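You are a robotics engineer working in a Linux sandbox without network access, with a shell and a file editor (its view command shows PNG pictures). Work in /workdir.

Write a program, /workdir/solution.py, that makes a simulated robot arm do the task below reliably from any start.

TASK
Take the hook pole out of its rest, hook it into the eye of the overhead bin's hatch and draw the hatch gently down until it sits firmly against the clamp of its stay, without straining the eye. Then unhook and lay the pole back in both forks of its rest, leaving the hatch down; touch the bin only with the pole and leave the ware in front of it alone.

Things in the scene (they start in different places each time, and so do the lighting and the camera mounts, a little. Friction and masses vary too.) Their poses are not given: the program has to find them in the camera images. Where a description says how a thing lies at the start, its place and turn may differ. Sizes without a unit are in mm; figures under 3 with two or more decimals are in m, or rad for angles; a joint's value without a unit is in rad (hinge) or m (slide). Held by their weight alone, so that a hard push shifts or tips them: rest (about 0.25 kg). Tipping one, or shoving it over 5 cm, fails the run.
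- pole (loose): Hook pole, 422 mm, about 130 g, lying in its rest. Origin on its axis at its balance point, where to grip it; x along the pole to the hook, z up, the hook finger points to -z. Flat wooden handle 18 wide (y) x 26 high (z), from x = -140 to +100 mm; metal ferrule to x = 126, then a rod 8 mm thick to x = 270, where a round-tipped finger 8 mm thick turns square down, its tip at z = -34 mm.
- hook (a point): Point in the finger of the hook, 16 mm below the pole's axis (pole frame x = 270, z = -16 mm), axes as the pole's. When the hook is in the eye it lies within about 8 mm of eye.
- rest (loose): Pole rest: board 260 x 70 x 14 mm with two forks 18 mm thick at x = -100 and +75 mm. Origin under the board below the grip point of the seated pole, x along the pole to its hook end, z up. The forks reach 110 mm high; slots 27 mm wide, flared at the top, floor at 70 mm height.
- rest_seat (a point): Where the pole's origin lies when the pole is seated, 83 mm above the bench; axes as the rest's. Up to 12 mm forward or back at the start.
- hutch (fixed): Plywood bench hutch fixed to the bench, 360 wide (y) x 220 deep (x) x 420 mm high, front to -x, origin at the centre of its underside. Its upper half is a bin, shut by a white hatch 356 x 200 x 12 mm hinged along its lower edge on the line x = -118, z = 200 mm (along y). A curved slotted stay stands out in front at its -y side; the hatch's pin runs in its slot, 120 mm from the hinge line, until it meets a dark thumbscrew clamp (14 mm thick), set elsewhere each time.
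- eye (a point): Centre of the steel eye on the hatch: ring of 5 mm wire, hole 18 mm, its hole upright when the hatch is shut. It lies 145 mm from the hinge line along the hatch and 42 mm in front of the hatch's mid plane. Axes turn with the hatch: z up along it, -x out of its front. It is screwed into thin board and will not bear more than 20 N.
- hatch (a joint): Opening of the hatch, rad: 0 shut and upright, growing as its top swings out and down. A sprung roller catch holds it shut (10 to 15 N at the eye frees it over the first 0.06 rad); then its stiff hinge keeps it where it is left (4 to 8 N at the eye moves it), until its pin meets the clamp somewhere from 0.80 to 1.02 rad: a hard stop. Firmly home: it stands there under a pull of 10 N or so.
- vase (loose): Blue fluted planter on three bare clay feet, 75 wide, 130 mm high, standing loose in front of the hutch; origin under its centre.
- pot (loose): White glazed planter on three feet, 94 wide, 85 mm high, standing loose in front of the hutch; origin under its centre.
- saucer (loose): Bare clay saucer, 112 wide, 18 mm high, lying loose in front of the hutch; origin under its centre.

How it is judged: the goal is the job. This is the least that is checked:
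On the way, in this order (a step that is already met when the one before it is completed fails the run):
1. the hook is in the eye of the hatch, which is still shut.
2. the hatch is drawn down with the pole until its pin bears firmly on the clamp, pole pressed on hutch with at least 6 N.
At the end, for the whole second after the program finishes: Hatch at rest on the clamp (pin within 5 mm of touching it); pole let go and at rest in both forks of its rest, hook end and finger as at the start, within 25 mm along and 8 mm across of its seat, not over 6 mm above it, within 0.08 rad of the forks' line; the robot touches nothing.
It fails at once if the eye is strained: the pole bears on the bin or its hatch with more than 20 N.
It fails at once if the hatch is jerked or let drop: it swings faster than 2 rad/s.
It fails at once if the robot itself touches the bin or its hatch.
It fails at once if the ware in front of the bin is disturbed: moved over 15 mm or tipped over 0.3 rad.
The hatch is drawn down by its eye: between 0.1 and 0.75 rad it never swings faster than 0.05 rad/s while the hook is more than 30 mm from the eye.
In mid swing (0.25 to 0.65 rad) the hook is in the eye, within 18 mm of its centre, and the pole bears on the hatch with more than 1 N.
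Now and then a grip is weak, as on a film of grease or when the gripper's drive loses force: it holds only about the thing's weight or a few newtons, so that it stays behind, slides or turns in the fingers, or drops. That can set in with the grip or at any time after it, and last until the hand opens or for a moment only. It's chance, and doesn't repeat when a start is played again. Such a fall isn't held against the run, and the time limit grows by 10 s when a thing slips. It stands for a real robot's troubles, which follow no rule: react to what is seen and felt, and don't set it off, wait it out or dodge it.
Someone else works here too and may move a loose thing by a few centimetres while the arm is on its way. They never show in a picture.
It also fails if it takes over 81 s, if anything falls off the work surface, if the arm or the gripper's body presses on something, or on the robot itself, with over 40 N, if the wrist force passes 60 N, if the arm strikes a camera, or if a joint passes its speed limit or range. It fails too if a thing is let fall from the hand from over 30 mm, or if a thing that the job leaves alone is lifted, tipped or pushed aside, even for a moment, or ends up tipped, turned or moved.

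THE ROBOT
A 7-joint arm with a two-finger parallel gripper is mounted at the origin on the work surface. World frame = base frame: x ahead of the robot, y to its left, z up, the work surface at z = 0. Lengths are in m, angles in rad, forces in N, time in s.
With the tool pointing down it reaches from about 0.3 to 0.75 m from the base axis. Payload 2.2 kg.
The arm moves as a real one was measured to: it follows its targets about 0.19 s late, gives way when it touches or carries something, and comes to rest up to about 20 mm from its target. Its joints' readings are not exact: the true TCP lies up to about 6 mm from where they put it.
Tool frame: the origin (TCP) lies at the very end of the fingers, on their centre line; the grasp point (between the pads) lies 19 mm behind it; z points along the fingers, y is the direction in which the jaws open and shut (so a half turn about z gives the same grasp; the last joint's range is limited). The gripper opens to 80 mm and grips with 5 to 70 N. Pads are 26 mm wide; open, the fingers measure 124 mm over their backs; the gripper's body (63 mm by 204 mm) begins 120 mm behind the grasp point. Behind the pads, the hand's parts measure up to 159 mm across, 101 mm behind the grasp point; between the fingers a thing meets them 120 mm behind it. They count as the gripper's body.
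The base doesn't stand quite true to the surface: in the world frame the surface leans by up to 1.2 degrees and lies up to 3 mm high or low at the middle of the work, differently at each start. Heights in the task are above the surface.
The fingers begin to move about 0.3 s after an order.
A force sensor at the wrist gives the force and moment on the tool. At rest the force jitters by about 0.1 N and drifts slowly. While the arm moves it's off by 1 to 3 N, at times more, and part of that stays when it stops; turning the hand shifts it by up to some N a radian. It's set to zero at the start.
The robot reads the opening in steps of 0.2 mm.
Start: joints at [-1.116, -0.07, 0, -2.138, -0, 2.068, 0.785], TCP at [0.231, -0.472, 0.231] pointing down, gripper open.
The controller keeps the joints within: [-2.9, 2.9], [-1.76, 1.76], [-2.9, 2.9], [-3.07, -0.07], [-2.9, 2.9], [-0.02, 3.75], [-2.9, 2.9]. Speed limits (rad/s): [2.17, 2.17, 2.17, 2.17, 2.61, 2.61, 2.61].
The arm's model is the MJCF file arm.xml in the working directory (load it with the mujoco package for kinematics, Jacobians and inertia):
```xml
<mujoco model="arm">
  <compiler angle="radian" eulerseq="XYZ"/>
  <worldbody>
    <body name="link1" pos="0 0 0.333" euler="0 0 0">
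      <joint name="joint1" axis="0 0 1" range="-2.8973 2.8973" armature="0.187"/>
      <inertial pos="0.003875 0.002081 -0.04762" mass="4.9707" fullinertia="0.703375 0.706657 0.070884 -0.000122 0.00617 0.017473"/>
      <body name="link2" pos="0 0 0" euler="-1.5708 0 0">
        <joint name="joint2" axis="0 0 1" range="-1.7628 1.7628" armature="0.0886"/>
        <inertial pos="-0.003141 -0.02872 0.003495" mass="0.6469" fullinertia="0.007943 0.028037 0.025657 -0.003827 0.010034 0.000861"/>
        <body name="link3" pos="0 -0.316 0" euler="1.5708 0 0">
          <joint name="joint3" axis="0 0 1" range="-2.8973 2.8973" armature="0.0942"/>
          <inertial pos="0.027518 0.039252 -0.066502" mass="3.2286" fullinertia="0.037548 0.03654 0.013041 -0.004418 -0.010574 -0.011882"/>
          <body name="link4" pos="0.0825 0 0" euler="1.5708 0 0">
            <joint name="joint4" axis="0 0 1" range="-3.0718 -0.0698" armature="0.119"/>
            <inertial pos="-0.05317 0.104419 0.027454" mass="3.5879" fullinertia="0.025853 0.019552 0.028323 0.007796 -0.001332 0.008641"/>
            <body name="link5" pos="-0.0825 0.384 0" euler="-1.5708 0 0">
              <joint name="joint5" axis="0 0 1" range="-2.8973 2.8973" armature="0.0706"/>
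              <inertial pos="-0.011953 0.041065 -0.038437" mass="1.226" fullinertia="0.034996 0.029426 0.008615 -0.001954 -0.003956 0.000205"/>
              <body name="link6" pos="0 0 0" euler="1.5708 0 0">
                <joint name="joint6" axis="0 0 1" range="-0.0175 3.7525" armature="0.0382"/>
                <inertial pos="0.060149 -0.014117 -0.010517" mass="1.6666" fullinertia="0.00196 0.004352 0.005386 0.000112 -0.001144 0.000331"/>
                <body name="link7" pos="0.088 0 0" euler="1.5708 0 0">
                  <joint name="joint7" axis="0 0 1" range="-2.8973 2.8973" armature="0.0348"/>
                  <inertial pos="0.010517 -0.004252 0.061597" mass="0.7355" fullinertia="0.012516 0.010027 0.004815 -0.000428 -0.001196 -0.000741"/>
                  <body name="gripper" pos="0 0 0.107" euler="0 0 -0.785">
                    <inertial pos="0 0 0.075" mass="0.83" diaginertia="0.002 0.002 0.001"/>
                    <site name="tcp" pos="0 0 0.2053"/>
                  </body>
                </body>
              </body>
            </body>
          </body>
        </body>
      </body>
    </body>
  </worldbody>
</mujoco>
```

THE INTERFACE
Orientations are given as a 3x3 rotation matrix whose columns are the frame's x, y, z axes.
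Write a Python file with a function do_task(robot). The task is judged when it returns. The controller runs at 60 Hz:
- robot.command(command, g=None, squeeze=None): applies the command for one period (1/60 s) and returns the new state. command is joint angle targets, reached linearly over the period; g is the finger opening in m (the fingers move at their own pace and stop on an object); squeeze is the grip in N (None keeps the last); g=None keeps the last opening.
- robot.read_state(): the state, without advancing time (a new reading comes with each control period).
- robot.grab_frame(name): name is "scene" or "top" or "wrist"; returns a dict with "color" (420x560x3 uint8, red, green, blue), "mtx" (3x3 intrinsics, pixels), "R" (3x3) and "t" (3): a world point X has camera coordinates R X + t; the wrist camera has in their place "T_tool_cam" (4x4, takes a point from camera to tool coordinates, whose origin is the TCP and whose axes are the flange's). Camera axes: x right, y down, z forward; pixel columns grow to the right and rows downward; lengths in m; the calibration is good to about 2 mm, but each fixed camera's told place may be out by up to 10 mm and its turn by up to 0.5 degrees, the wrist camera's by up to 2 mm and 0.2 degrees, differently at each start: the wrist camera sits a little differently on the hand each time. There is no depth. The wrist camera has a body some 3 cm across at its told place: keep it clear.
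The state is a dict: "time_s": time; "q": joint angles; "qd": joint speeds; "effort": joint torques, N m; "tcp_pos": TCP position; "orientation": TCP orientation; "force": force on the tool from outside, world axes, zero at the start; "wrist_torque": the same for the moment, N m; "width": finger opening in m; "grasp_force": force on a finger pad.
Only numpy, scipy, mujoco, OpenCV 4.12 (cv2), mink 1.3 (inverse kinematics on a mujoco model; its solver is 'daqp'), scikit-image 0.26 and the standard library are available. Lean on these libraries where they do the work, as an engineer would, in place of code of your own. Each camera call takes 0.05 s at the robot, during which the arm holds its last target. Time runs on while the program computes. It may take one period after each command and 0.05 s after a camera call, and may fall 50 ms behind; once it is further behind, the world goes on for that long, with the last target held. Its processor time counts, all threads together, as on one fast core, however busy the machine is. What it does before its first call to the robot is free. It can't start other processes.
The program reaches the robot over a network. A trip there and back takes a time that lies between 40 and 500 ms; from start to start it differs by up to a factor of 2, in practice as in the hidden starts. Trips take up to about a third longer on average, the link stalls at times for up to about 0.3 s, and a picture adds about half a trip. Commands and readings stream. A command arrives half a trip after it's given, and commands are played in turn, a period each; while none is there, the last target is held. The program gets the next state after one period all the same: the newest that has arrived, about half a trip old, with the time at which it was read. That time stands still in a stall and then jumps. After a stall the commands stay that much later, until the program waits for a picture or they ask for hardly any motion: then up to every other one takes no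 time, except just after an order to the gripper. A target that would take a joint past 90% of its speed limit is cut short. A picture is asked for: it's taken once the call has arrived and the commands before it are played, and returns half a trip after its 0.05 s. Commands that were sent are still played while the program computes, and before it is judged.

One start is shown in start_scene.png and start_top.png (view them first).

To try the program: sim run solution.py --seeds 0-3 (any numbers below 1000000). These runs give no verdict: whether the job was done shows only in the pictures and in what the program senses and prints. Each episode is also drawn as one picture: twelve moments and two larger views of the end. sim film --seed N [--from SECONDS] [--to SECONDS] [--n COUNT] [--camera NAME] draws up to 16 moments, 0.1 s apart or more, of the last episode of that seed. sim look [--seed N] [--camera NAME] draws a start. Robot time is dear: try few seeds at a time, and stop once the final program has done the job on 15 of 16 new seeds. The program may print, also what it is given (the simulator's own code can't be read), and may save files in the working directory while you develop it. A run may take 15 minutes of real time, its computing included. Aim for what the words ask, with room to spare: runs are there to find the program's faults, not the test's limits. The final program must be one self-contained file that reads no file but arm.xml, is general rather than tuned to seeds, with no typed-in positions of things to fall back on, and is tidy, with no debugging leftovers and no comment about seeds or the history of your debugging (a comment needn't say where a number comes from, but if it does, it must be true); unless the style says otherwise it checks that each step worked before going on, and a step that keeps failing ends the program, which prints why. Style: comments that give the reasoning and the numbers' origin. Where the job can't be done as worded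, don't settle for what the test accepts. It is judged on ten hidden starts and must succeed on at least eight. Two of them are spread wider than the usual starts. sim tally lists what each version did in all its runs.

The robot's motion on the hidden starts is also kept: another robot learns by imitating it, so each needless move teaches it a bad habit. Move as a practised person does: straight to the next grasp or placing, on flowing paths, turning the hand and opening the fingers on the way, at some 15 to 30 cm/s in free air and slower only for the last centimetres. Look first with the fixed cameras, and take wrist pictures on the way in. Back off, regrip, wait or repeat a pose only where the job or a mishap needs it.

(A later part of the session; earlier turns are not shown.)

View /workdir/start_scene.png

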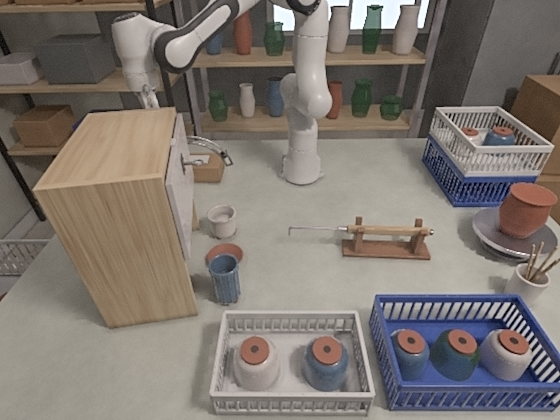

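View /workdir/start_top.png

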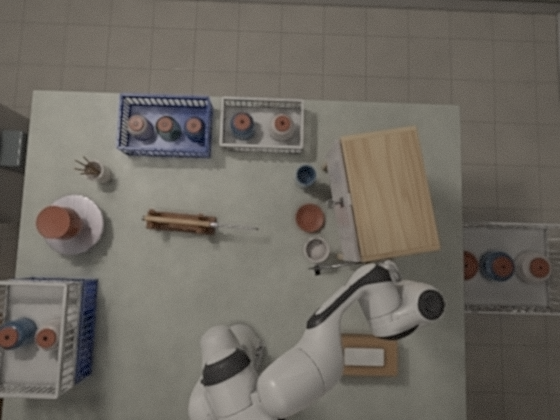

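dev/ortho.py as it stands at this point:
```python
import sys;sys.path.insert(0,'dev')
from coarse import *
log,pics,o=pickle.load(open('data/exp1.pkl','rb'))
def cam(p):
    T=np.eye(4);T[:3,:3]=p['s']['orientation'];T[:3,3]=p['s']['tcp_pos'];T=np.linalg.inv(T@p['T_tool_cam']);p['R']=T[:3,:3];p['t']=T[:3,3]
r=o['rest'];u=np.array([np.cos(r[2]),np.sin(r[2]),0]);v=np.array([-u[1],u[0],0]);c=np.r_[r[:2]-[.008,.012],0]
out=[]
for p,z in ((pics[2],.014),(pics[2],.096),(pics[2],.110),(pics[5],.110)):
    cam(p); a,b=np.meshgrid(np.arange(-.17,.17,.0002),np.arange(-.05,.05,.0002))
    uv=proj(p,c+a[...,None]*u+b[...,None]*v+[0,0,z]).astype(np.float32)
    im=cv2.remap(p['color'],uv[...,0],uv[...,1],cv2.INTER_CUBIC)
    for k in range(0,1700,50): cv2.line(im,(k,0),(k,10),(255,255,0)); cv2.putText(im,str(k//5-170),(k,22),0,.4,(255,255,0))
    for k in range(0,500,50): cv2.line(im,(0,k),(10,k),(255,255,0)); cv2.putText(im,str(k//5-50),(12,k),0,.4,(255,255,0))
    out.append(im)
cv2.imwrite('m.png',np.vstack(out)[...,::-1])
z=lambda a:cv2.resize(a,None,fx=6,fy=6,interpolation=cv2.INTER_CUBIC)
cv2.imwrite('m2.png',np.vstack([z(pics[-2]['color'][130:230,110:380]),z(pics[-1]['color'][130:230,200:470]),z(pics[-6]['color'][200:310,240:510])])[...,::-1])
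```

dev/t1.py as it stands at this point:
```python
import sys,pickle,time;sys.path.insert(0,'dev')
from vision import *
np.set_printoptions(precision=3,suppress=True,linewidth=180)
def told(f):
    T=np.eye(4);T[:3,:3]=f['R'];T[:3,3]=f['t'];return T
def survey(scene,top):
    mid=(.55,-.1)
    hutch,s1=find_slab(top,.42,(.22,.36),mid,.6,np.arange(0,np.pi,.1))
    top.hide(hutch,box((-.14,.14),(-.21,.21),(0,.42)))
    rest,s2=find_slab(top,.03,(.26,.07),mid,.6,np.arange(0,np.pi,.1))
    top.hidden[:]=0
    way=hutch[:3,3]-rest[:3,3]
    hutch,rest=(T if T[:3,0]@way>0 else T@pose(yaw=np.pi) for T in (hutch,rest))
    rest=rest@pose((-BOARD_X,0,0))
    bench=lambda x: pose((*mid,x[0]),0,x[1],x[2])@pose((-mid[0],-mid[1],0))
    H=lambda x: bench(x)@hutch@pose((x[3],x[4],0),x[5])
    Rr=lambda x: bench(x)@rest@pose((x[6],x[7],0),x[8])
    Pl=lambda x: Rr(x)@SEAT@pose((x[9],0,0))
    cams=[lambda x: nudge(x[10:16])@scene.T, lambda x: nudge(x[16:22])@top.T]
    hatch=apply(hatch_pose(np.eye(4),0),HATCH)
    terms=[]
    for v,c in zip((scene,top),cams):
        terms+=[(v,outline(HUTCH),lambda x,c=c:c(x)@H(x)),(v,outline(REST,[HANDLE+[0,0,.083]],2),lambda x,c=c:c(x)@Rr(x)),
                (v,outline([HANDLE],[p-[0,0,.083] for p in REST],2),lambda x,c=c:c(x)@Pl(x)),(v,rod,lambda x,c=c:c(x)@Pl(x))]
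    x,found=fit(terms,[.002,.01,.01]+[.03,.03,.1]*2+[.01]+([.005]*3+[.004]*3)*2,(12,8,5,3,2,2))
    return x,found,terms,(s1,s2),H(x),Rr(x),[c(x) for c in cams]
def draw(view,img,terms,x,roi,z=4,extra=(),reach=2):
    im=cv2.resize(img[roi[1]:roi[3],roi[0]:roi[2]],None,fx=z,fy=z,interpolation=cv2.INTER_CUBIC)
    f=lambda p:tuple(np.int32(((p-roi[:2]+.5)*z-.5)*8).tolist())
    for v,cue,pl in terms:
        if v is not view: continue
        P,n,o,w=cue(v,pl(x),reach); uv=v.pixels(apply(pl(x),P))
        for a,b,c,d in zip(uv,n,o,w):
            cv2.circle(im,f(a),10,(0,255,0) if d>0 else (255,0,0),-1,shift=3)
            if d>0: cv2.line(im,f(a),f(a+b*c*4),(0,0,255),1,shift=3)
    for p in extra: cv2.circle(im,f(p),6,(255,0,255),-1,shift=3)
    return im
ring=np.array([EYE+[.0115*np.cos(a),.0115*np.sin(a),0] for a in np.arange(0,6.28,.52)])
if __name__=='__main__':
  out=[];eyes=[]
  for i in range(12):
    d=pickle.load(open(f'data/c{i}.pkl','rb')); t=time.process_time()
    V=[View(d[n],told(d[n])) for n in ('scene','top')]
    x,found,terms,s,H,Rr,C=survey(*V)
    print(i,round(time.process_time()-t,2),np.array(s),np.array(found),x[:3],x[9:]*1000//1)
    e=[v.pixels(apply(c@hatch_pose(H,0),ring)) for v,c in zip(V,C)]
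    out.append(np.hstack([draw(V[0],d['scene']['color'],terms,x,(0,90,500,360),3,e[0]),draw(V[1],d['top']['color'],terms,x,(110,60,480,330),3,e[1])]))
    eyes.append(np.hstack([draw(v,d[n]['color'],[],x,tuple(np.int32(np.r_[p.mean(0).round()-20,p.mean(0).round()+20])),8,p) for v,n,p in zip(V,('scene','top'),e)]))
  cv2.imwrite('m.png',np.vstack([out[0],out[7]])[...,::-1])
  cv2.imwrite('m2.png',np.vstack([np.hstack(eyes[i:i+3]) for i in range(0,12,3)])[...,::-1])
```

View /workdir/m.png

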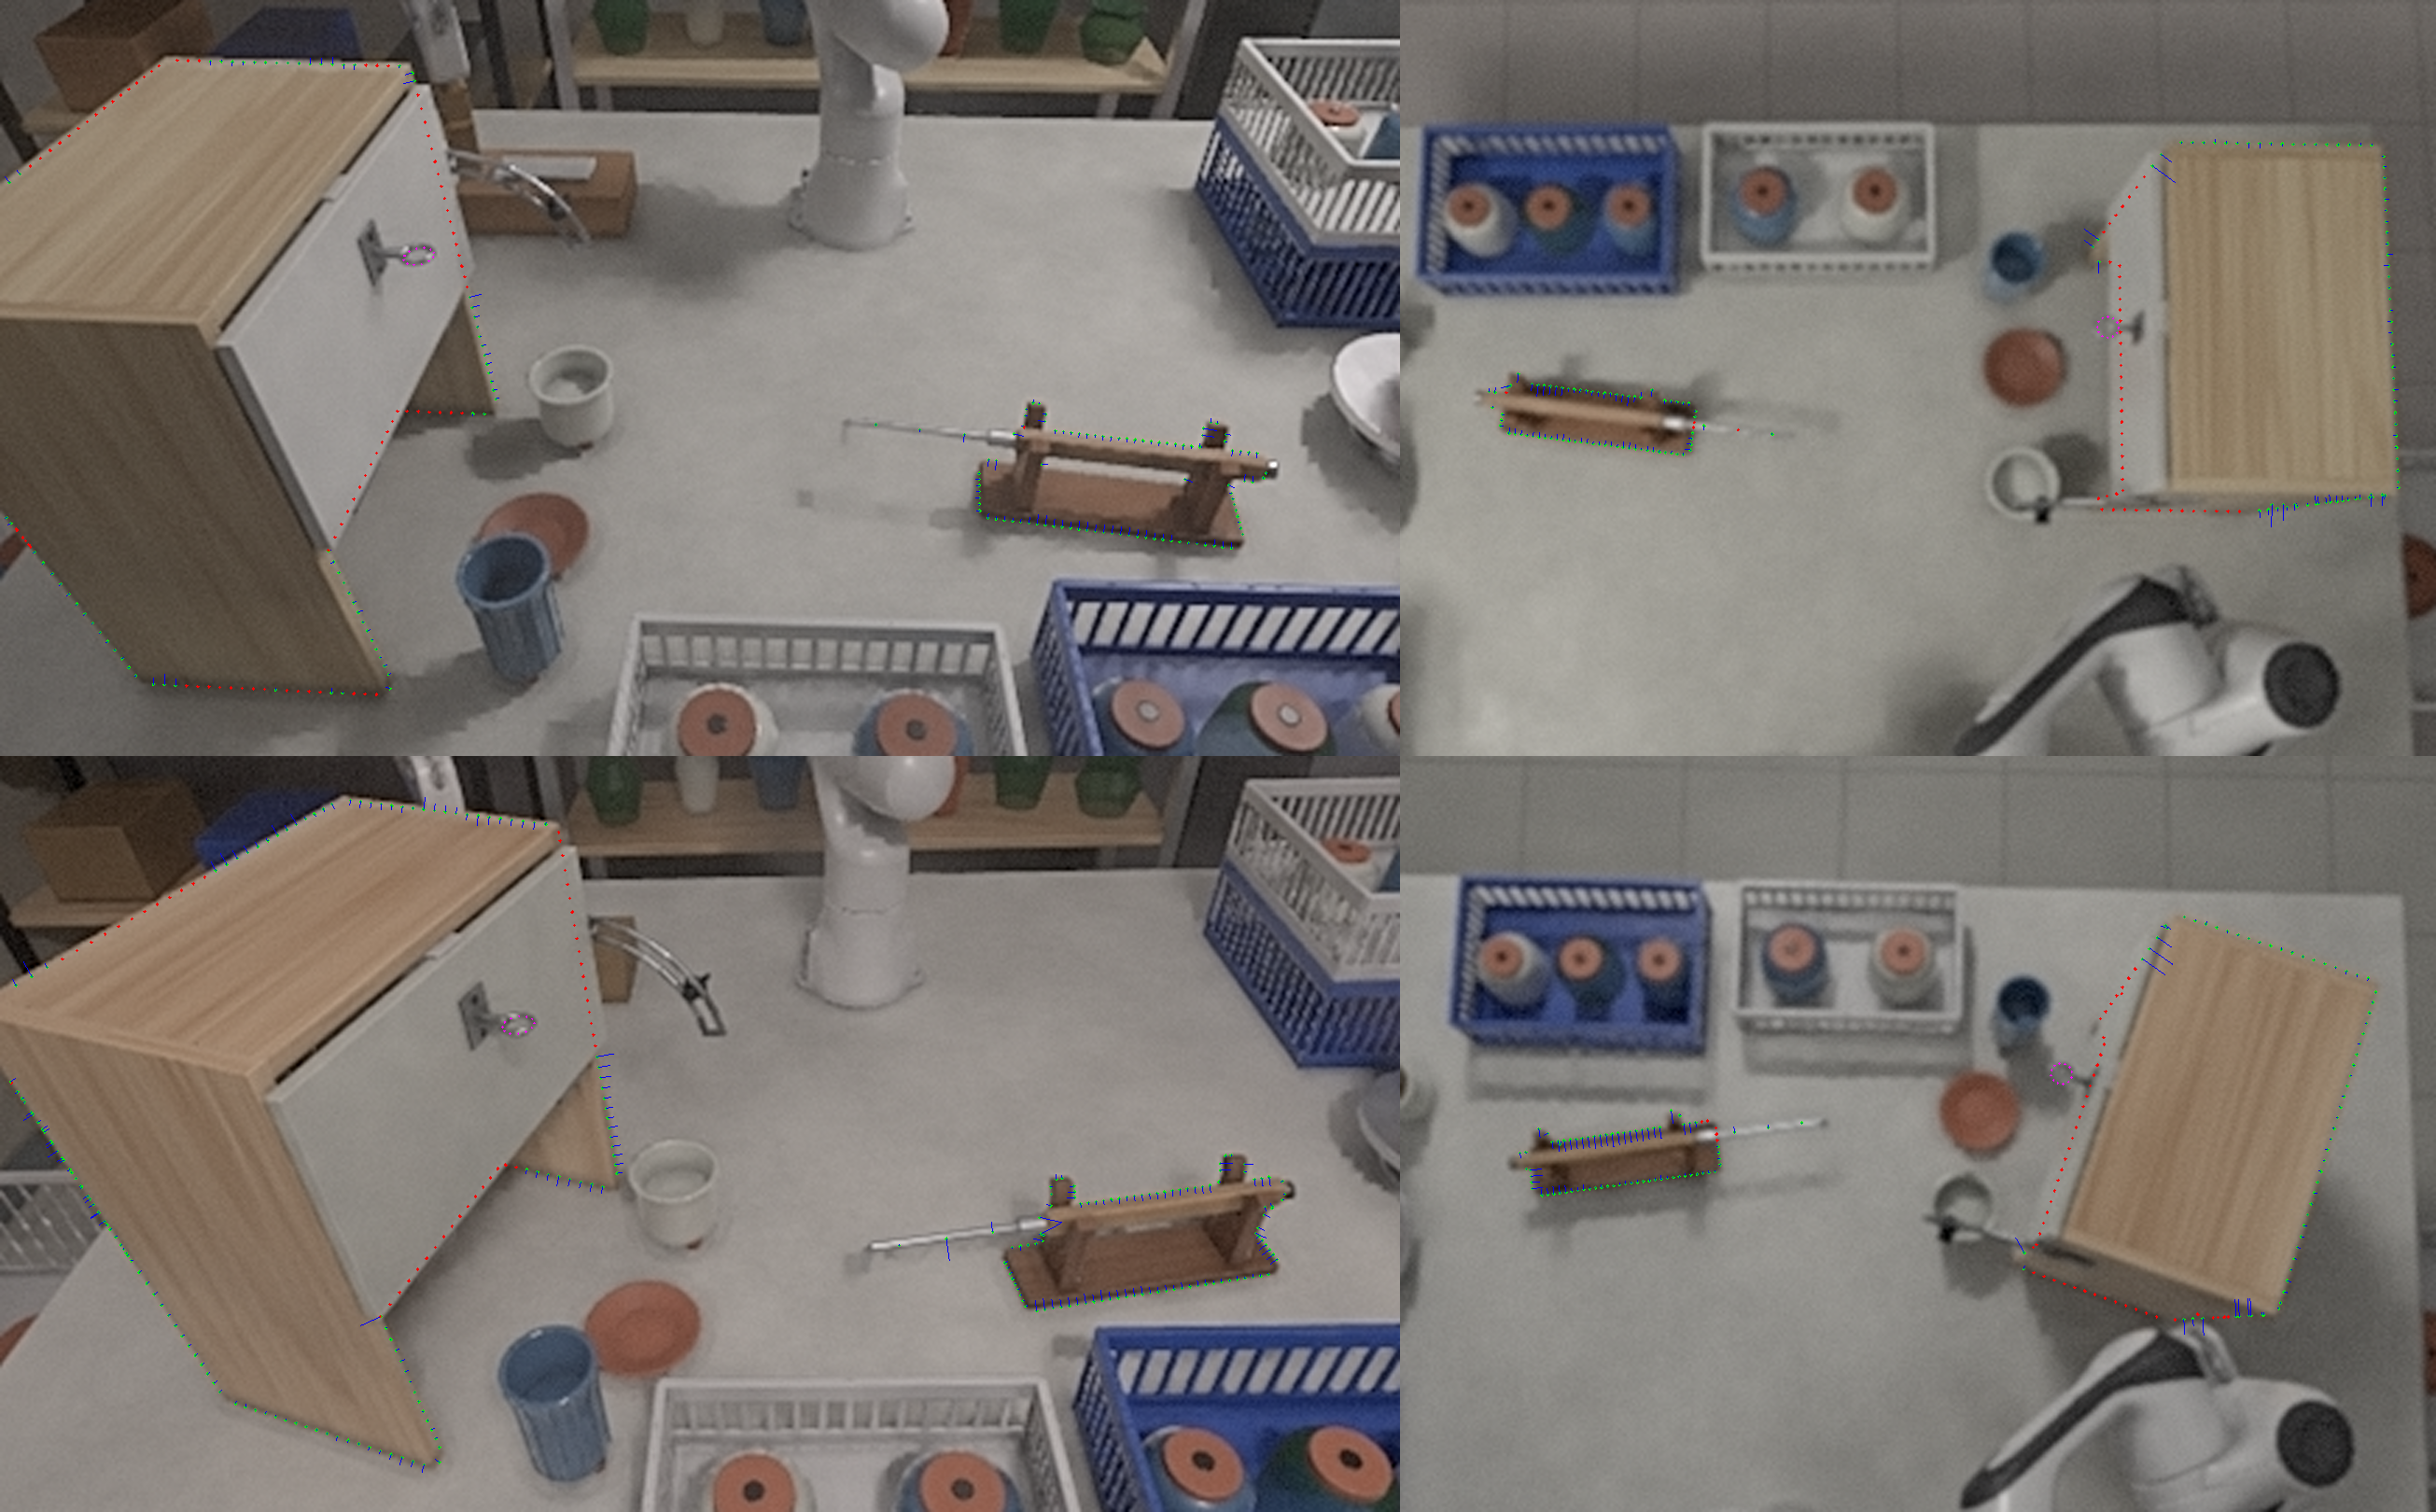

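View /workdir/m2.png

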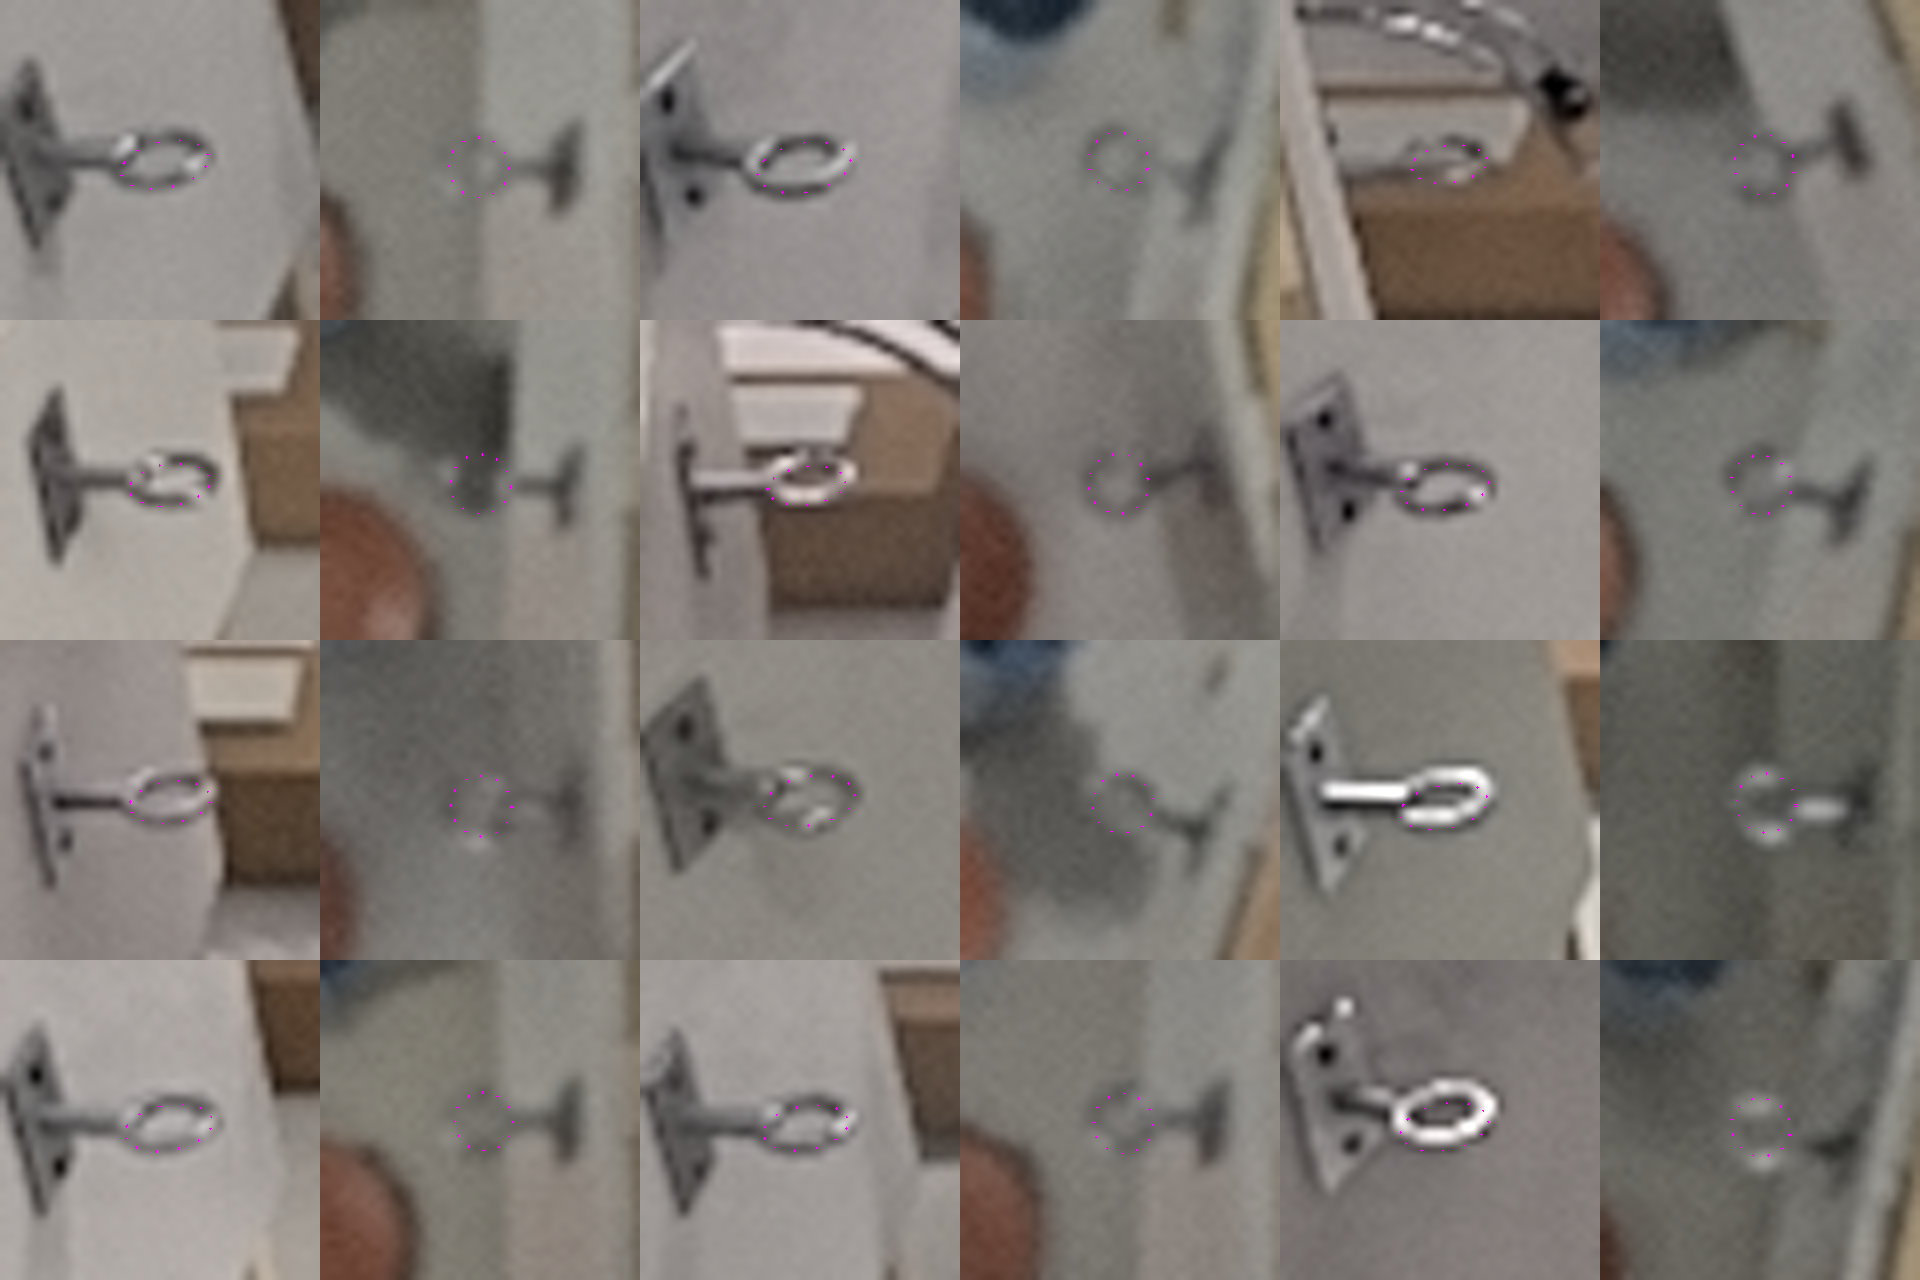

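```bash
cd /workdir; sed -i 's/outline(HUTCH)/outline(HUTCH,[hatch])/' dev/t1.py; cat > dev/t2.py <<'E'
from t1 import *
log,pics,o=pickle.load(open('data/exp1.pkl','rb'))
def tool(s):
    T=np.eye(4);T[:3,:3]=s['orientation'];T[:3,3]=s['tcp_pos'];return T
V=[View(p,told(p)) for p in pics[:2]]
x,found,terms,s,H,Rr,C=survey(*V); print(Rr[:3,3],heading(Rr),x[9])
def fingers(w):
    return [np.array([(x,s*(w/2+y),z) for x in (-.017,.017) for y,z in ((-.004,.004),(.006,.004),(.045,-.045),(.055,-.11),(-.004,-.11))]) for s in (-1,1)]
def wv(p):
    v=View(p,inv(tool(p['s'])@p['T_tool_cam']))
    for f in fingers(p['s']['width']): v.hide(tool(p['s']),f)
    return v
out=[]
for k in (2,5,6):
    p=pics[k]; t=time.process_time(); v=wv(p)
    r,sc=find_slab(v,Rr[2,3]+.014,(.26,.07),apply(Rr,(BOARD_X,0,0)),.07,heading(Rr)+np.arange(-.4,.41,.08)); r=r@pose((-BOARD_X,0,Rr[2,3])); t1=time.process_time()-t
    if k>2: r=R1
    R=lambda x:r@pose(x[:3],*x[3:6]); P=lambda x:R(x)@SEAT@pose((x[6],x[7],0),x[8])
    terms=[(v,outline(REST,[HANDLE+[0,0,.083]],5),lambda x:v.T@R(x)),(v,outline([HANDLE],[q-[0,0,.083] for q in REST],3),lambda x:v.T@P(x)),(v,handle_top,lambda x:v.T@P(x)),(v,rod,lambda x:v.T@P(x))]
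    x,found=fit(terms,[.02,.02,.005,.06,.01,.01,.01,.003,.02],(20,10,5,3,2))
    R1=R(x); print(k,round(t1,3),round(time.process_time()-t,3),sc,np.array(found),R1[:3,3],heading(R1),x[4:],P(x)[:3,3])
    im=p['color'].copy(); im[v.hidden>0]//=2
    out.append(draw(v,im,terms,x,(130,0,460,420),2))
cv2.imwrite('m.png',np.hstack(out)[...,::-1])
G=inv(tool(pics[8]['s']))@P(x); print(G)
G[:3,:3]=np.diag([-1,1,-1]);G[1,3]=0
out=[]
for k in (10,13,15):
    ps=pics[k:k+2]; V=[View(p,c) for p,c in zip(ps,C)]; T=tool(ps[0]['s']); t=time.process_time()
    P=lambda x:T@G@pose(x[:3],x[3],x[4])
    terms=[]
    for v in V:
        for f in fingers(.015): v.hide(T,f)
        terms+=[(v,outline([HANDLE],(),2),lambda x,v=v:v.T@P(x)),(v,rod,lambda x,v=v:v.T@P(x))]
    x,found=fit(terms,[.01,.006,.008,.015,.04],(8,4,2,2)); print(round(time.process_time()-t,3),x*1000,np.array(found),apply(inv(hatch_pose(H,0))@P(x),HOOK)-EYE)
    hk=np.array([[.27,0,0],[.27,0,-.015],[.27,0,-.03]])
    e=[v.pixels(apply(v.T@P(x),hk)) for v in V]
    c=[np.int32(v.pixels(apply(v.T@P(x),[.07,0,0]))) for v in V]
    out.append(np.hstack([draw(V[0],ps[0]['color'],terms,x,(c[0][0]-115,c[0][1]-40,c[0][0]+115,c[0][1]+40),5,e[0]),draw(V[1],ps[1]['color'],terms,x,(c[1][0]-50,c[1][1]-40,c[1][0]+100,c[1][1]+40),5,e[1])]))
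cv2.imwrite('m2.png',np.vstack(out)[...,::-1])
E
python dev/t2.py
```

View /workdir/m.png

View /workdir/m2.png

```text
[0.523 0.236 0.004] -1.7016336535556 -0.005040051338790623
2 0.008 0.044 0.7798941350543551 [0.849 0.947 0.87  1.   ] [0.531 0.228 0.005] -1.6964495960476884 [-0.005  0.004 -0.006 -0.001  0.006] [0.53  0.234 0.088]
5 0.01 0.049 0.5959361463065023 [0.8   0.071 0.523 0.   ] [0.53  0.229 0.007] -1.6984975989607305 [ 0.001  0.002 -0.001 -0.001  0.006] [0.529 0.231 0.09 ]
6 0.008 0.035 0.4860041621503985 [0.875 0.    0.719 0.   ] [0.529 0.23  0.01 ] -1.6948155048921842 [ 0.003 -0.011 -0.011 -0.001  0.002] [0.529 0.241 0.093]
[[-1.     0.013 -0.007 -0.006]
 [ 0.014  1.    -0.012  0.001]
 [ 0.007 -0.012 -1.    -0.033]
 [ 0.     0.     0.     1.   ]]
0.014 [  1.356  -4.29   -5.11   -2.361 -20.934] [1.    1.    0.233 1.   ] [-0.355 -0.093 -0.191]
0.012 [  0.639  -4.414  -5.941   6.272 -26.058] [1.    1.    0.447 0.333] [-0.026 -0.005  0.034]
0.014 [  1.008  -4.275  -6.269   4.932 -27.115] [1.    1.    0.447 0.667] [-0.026 -0.003  0.036]
```

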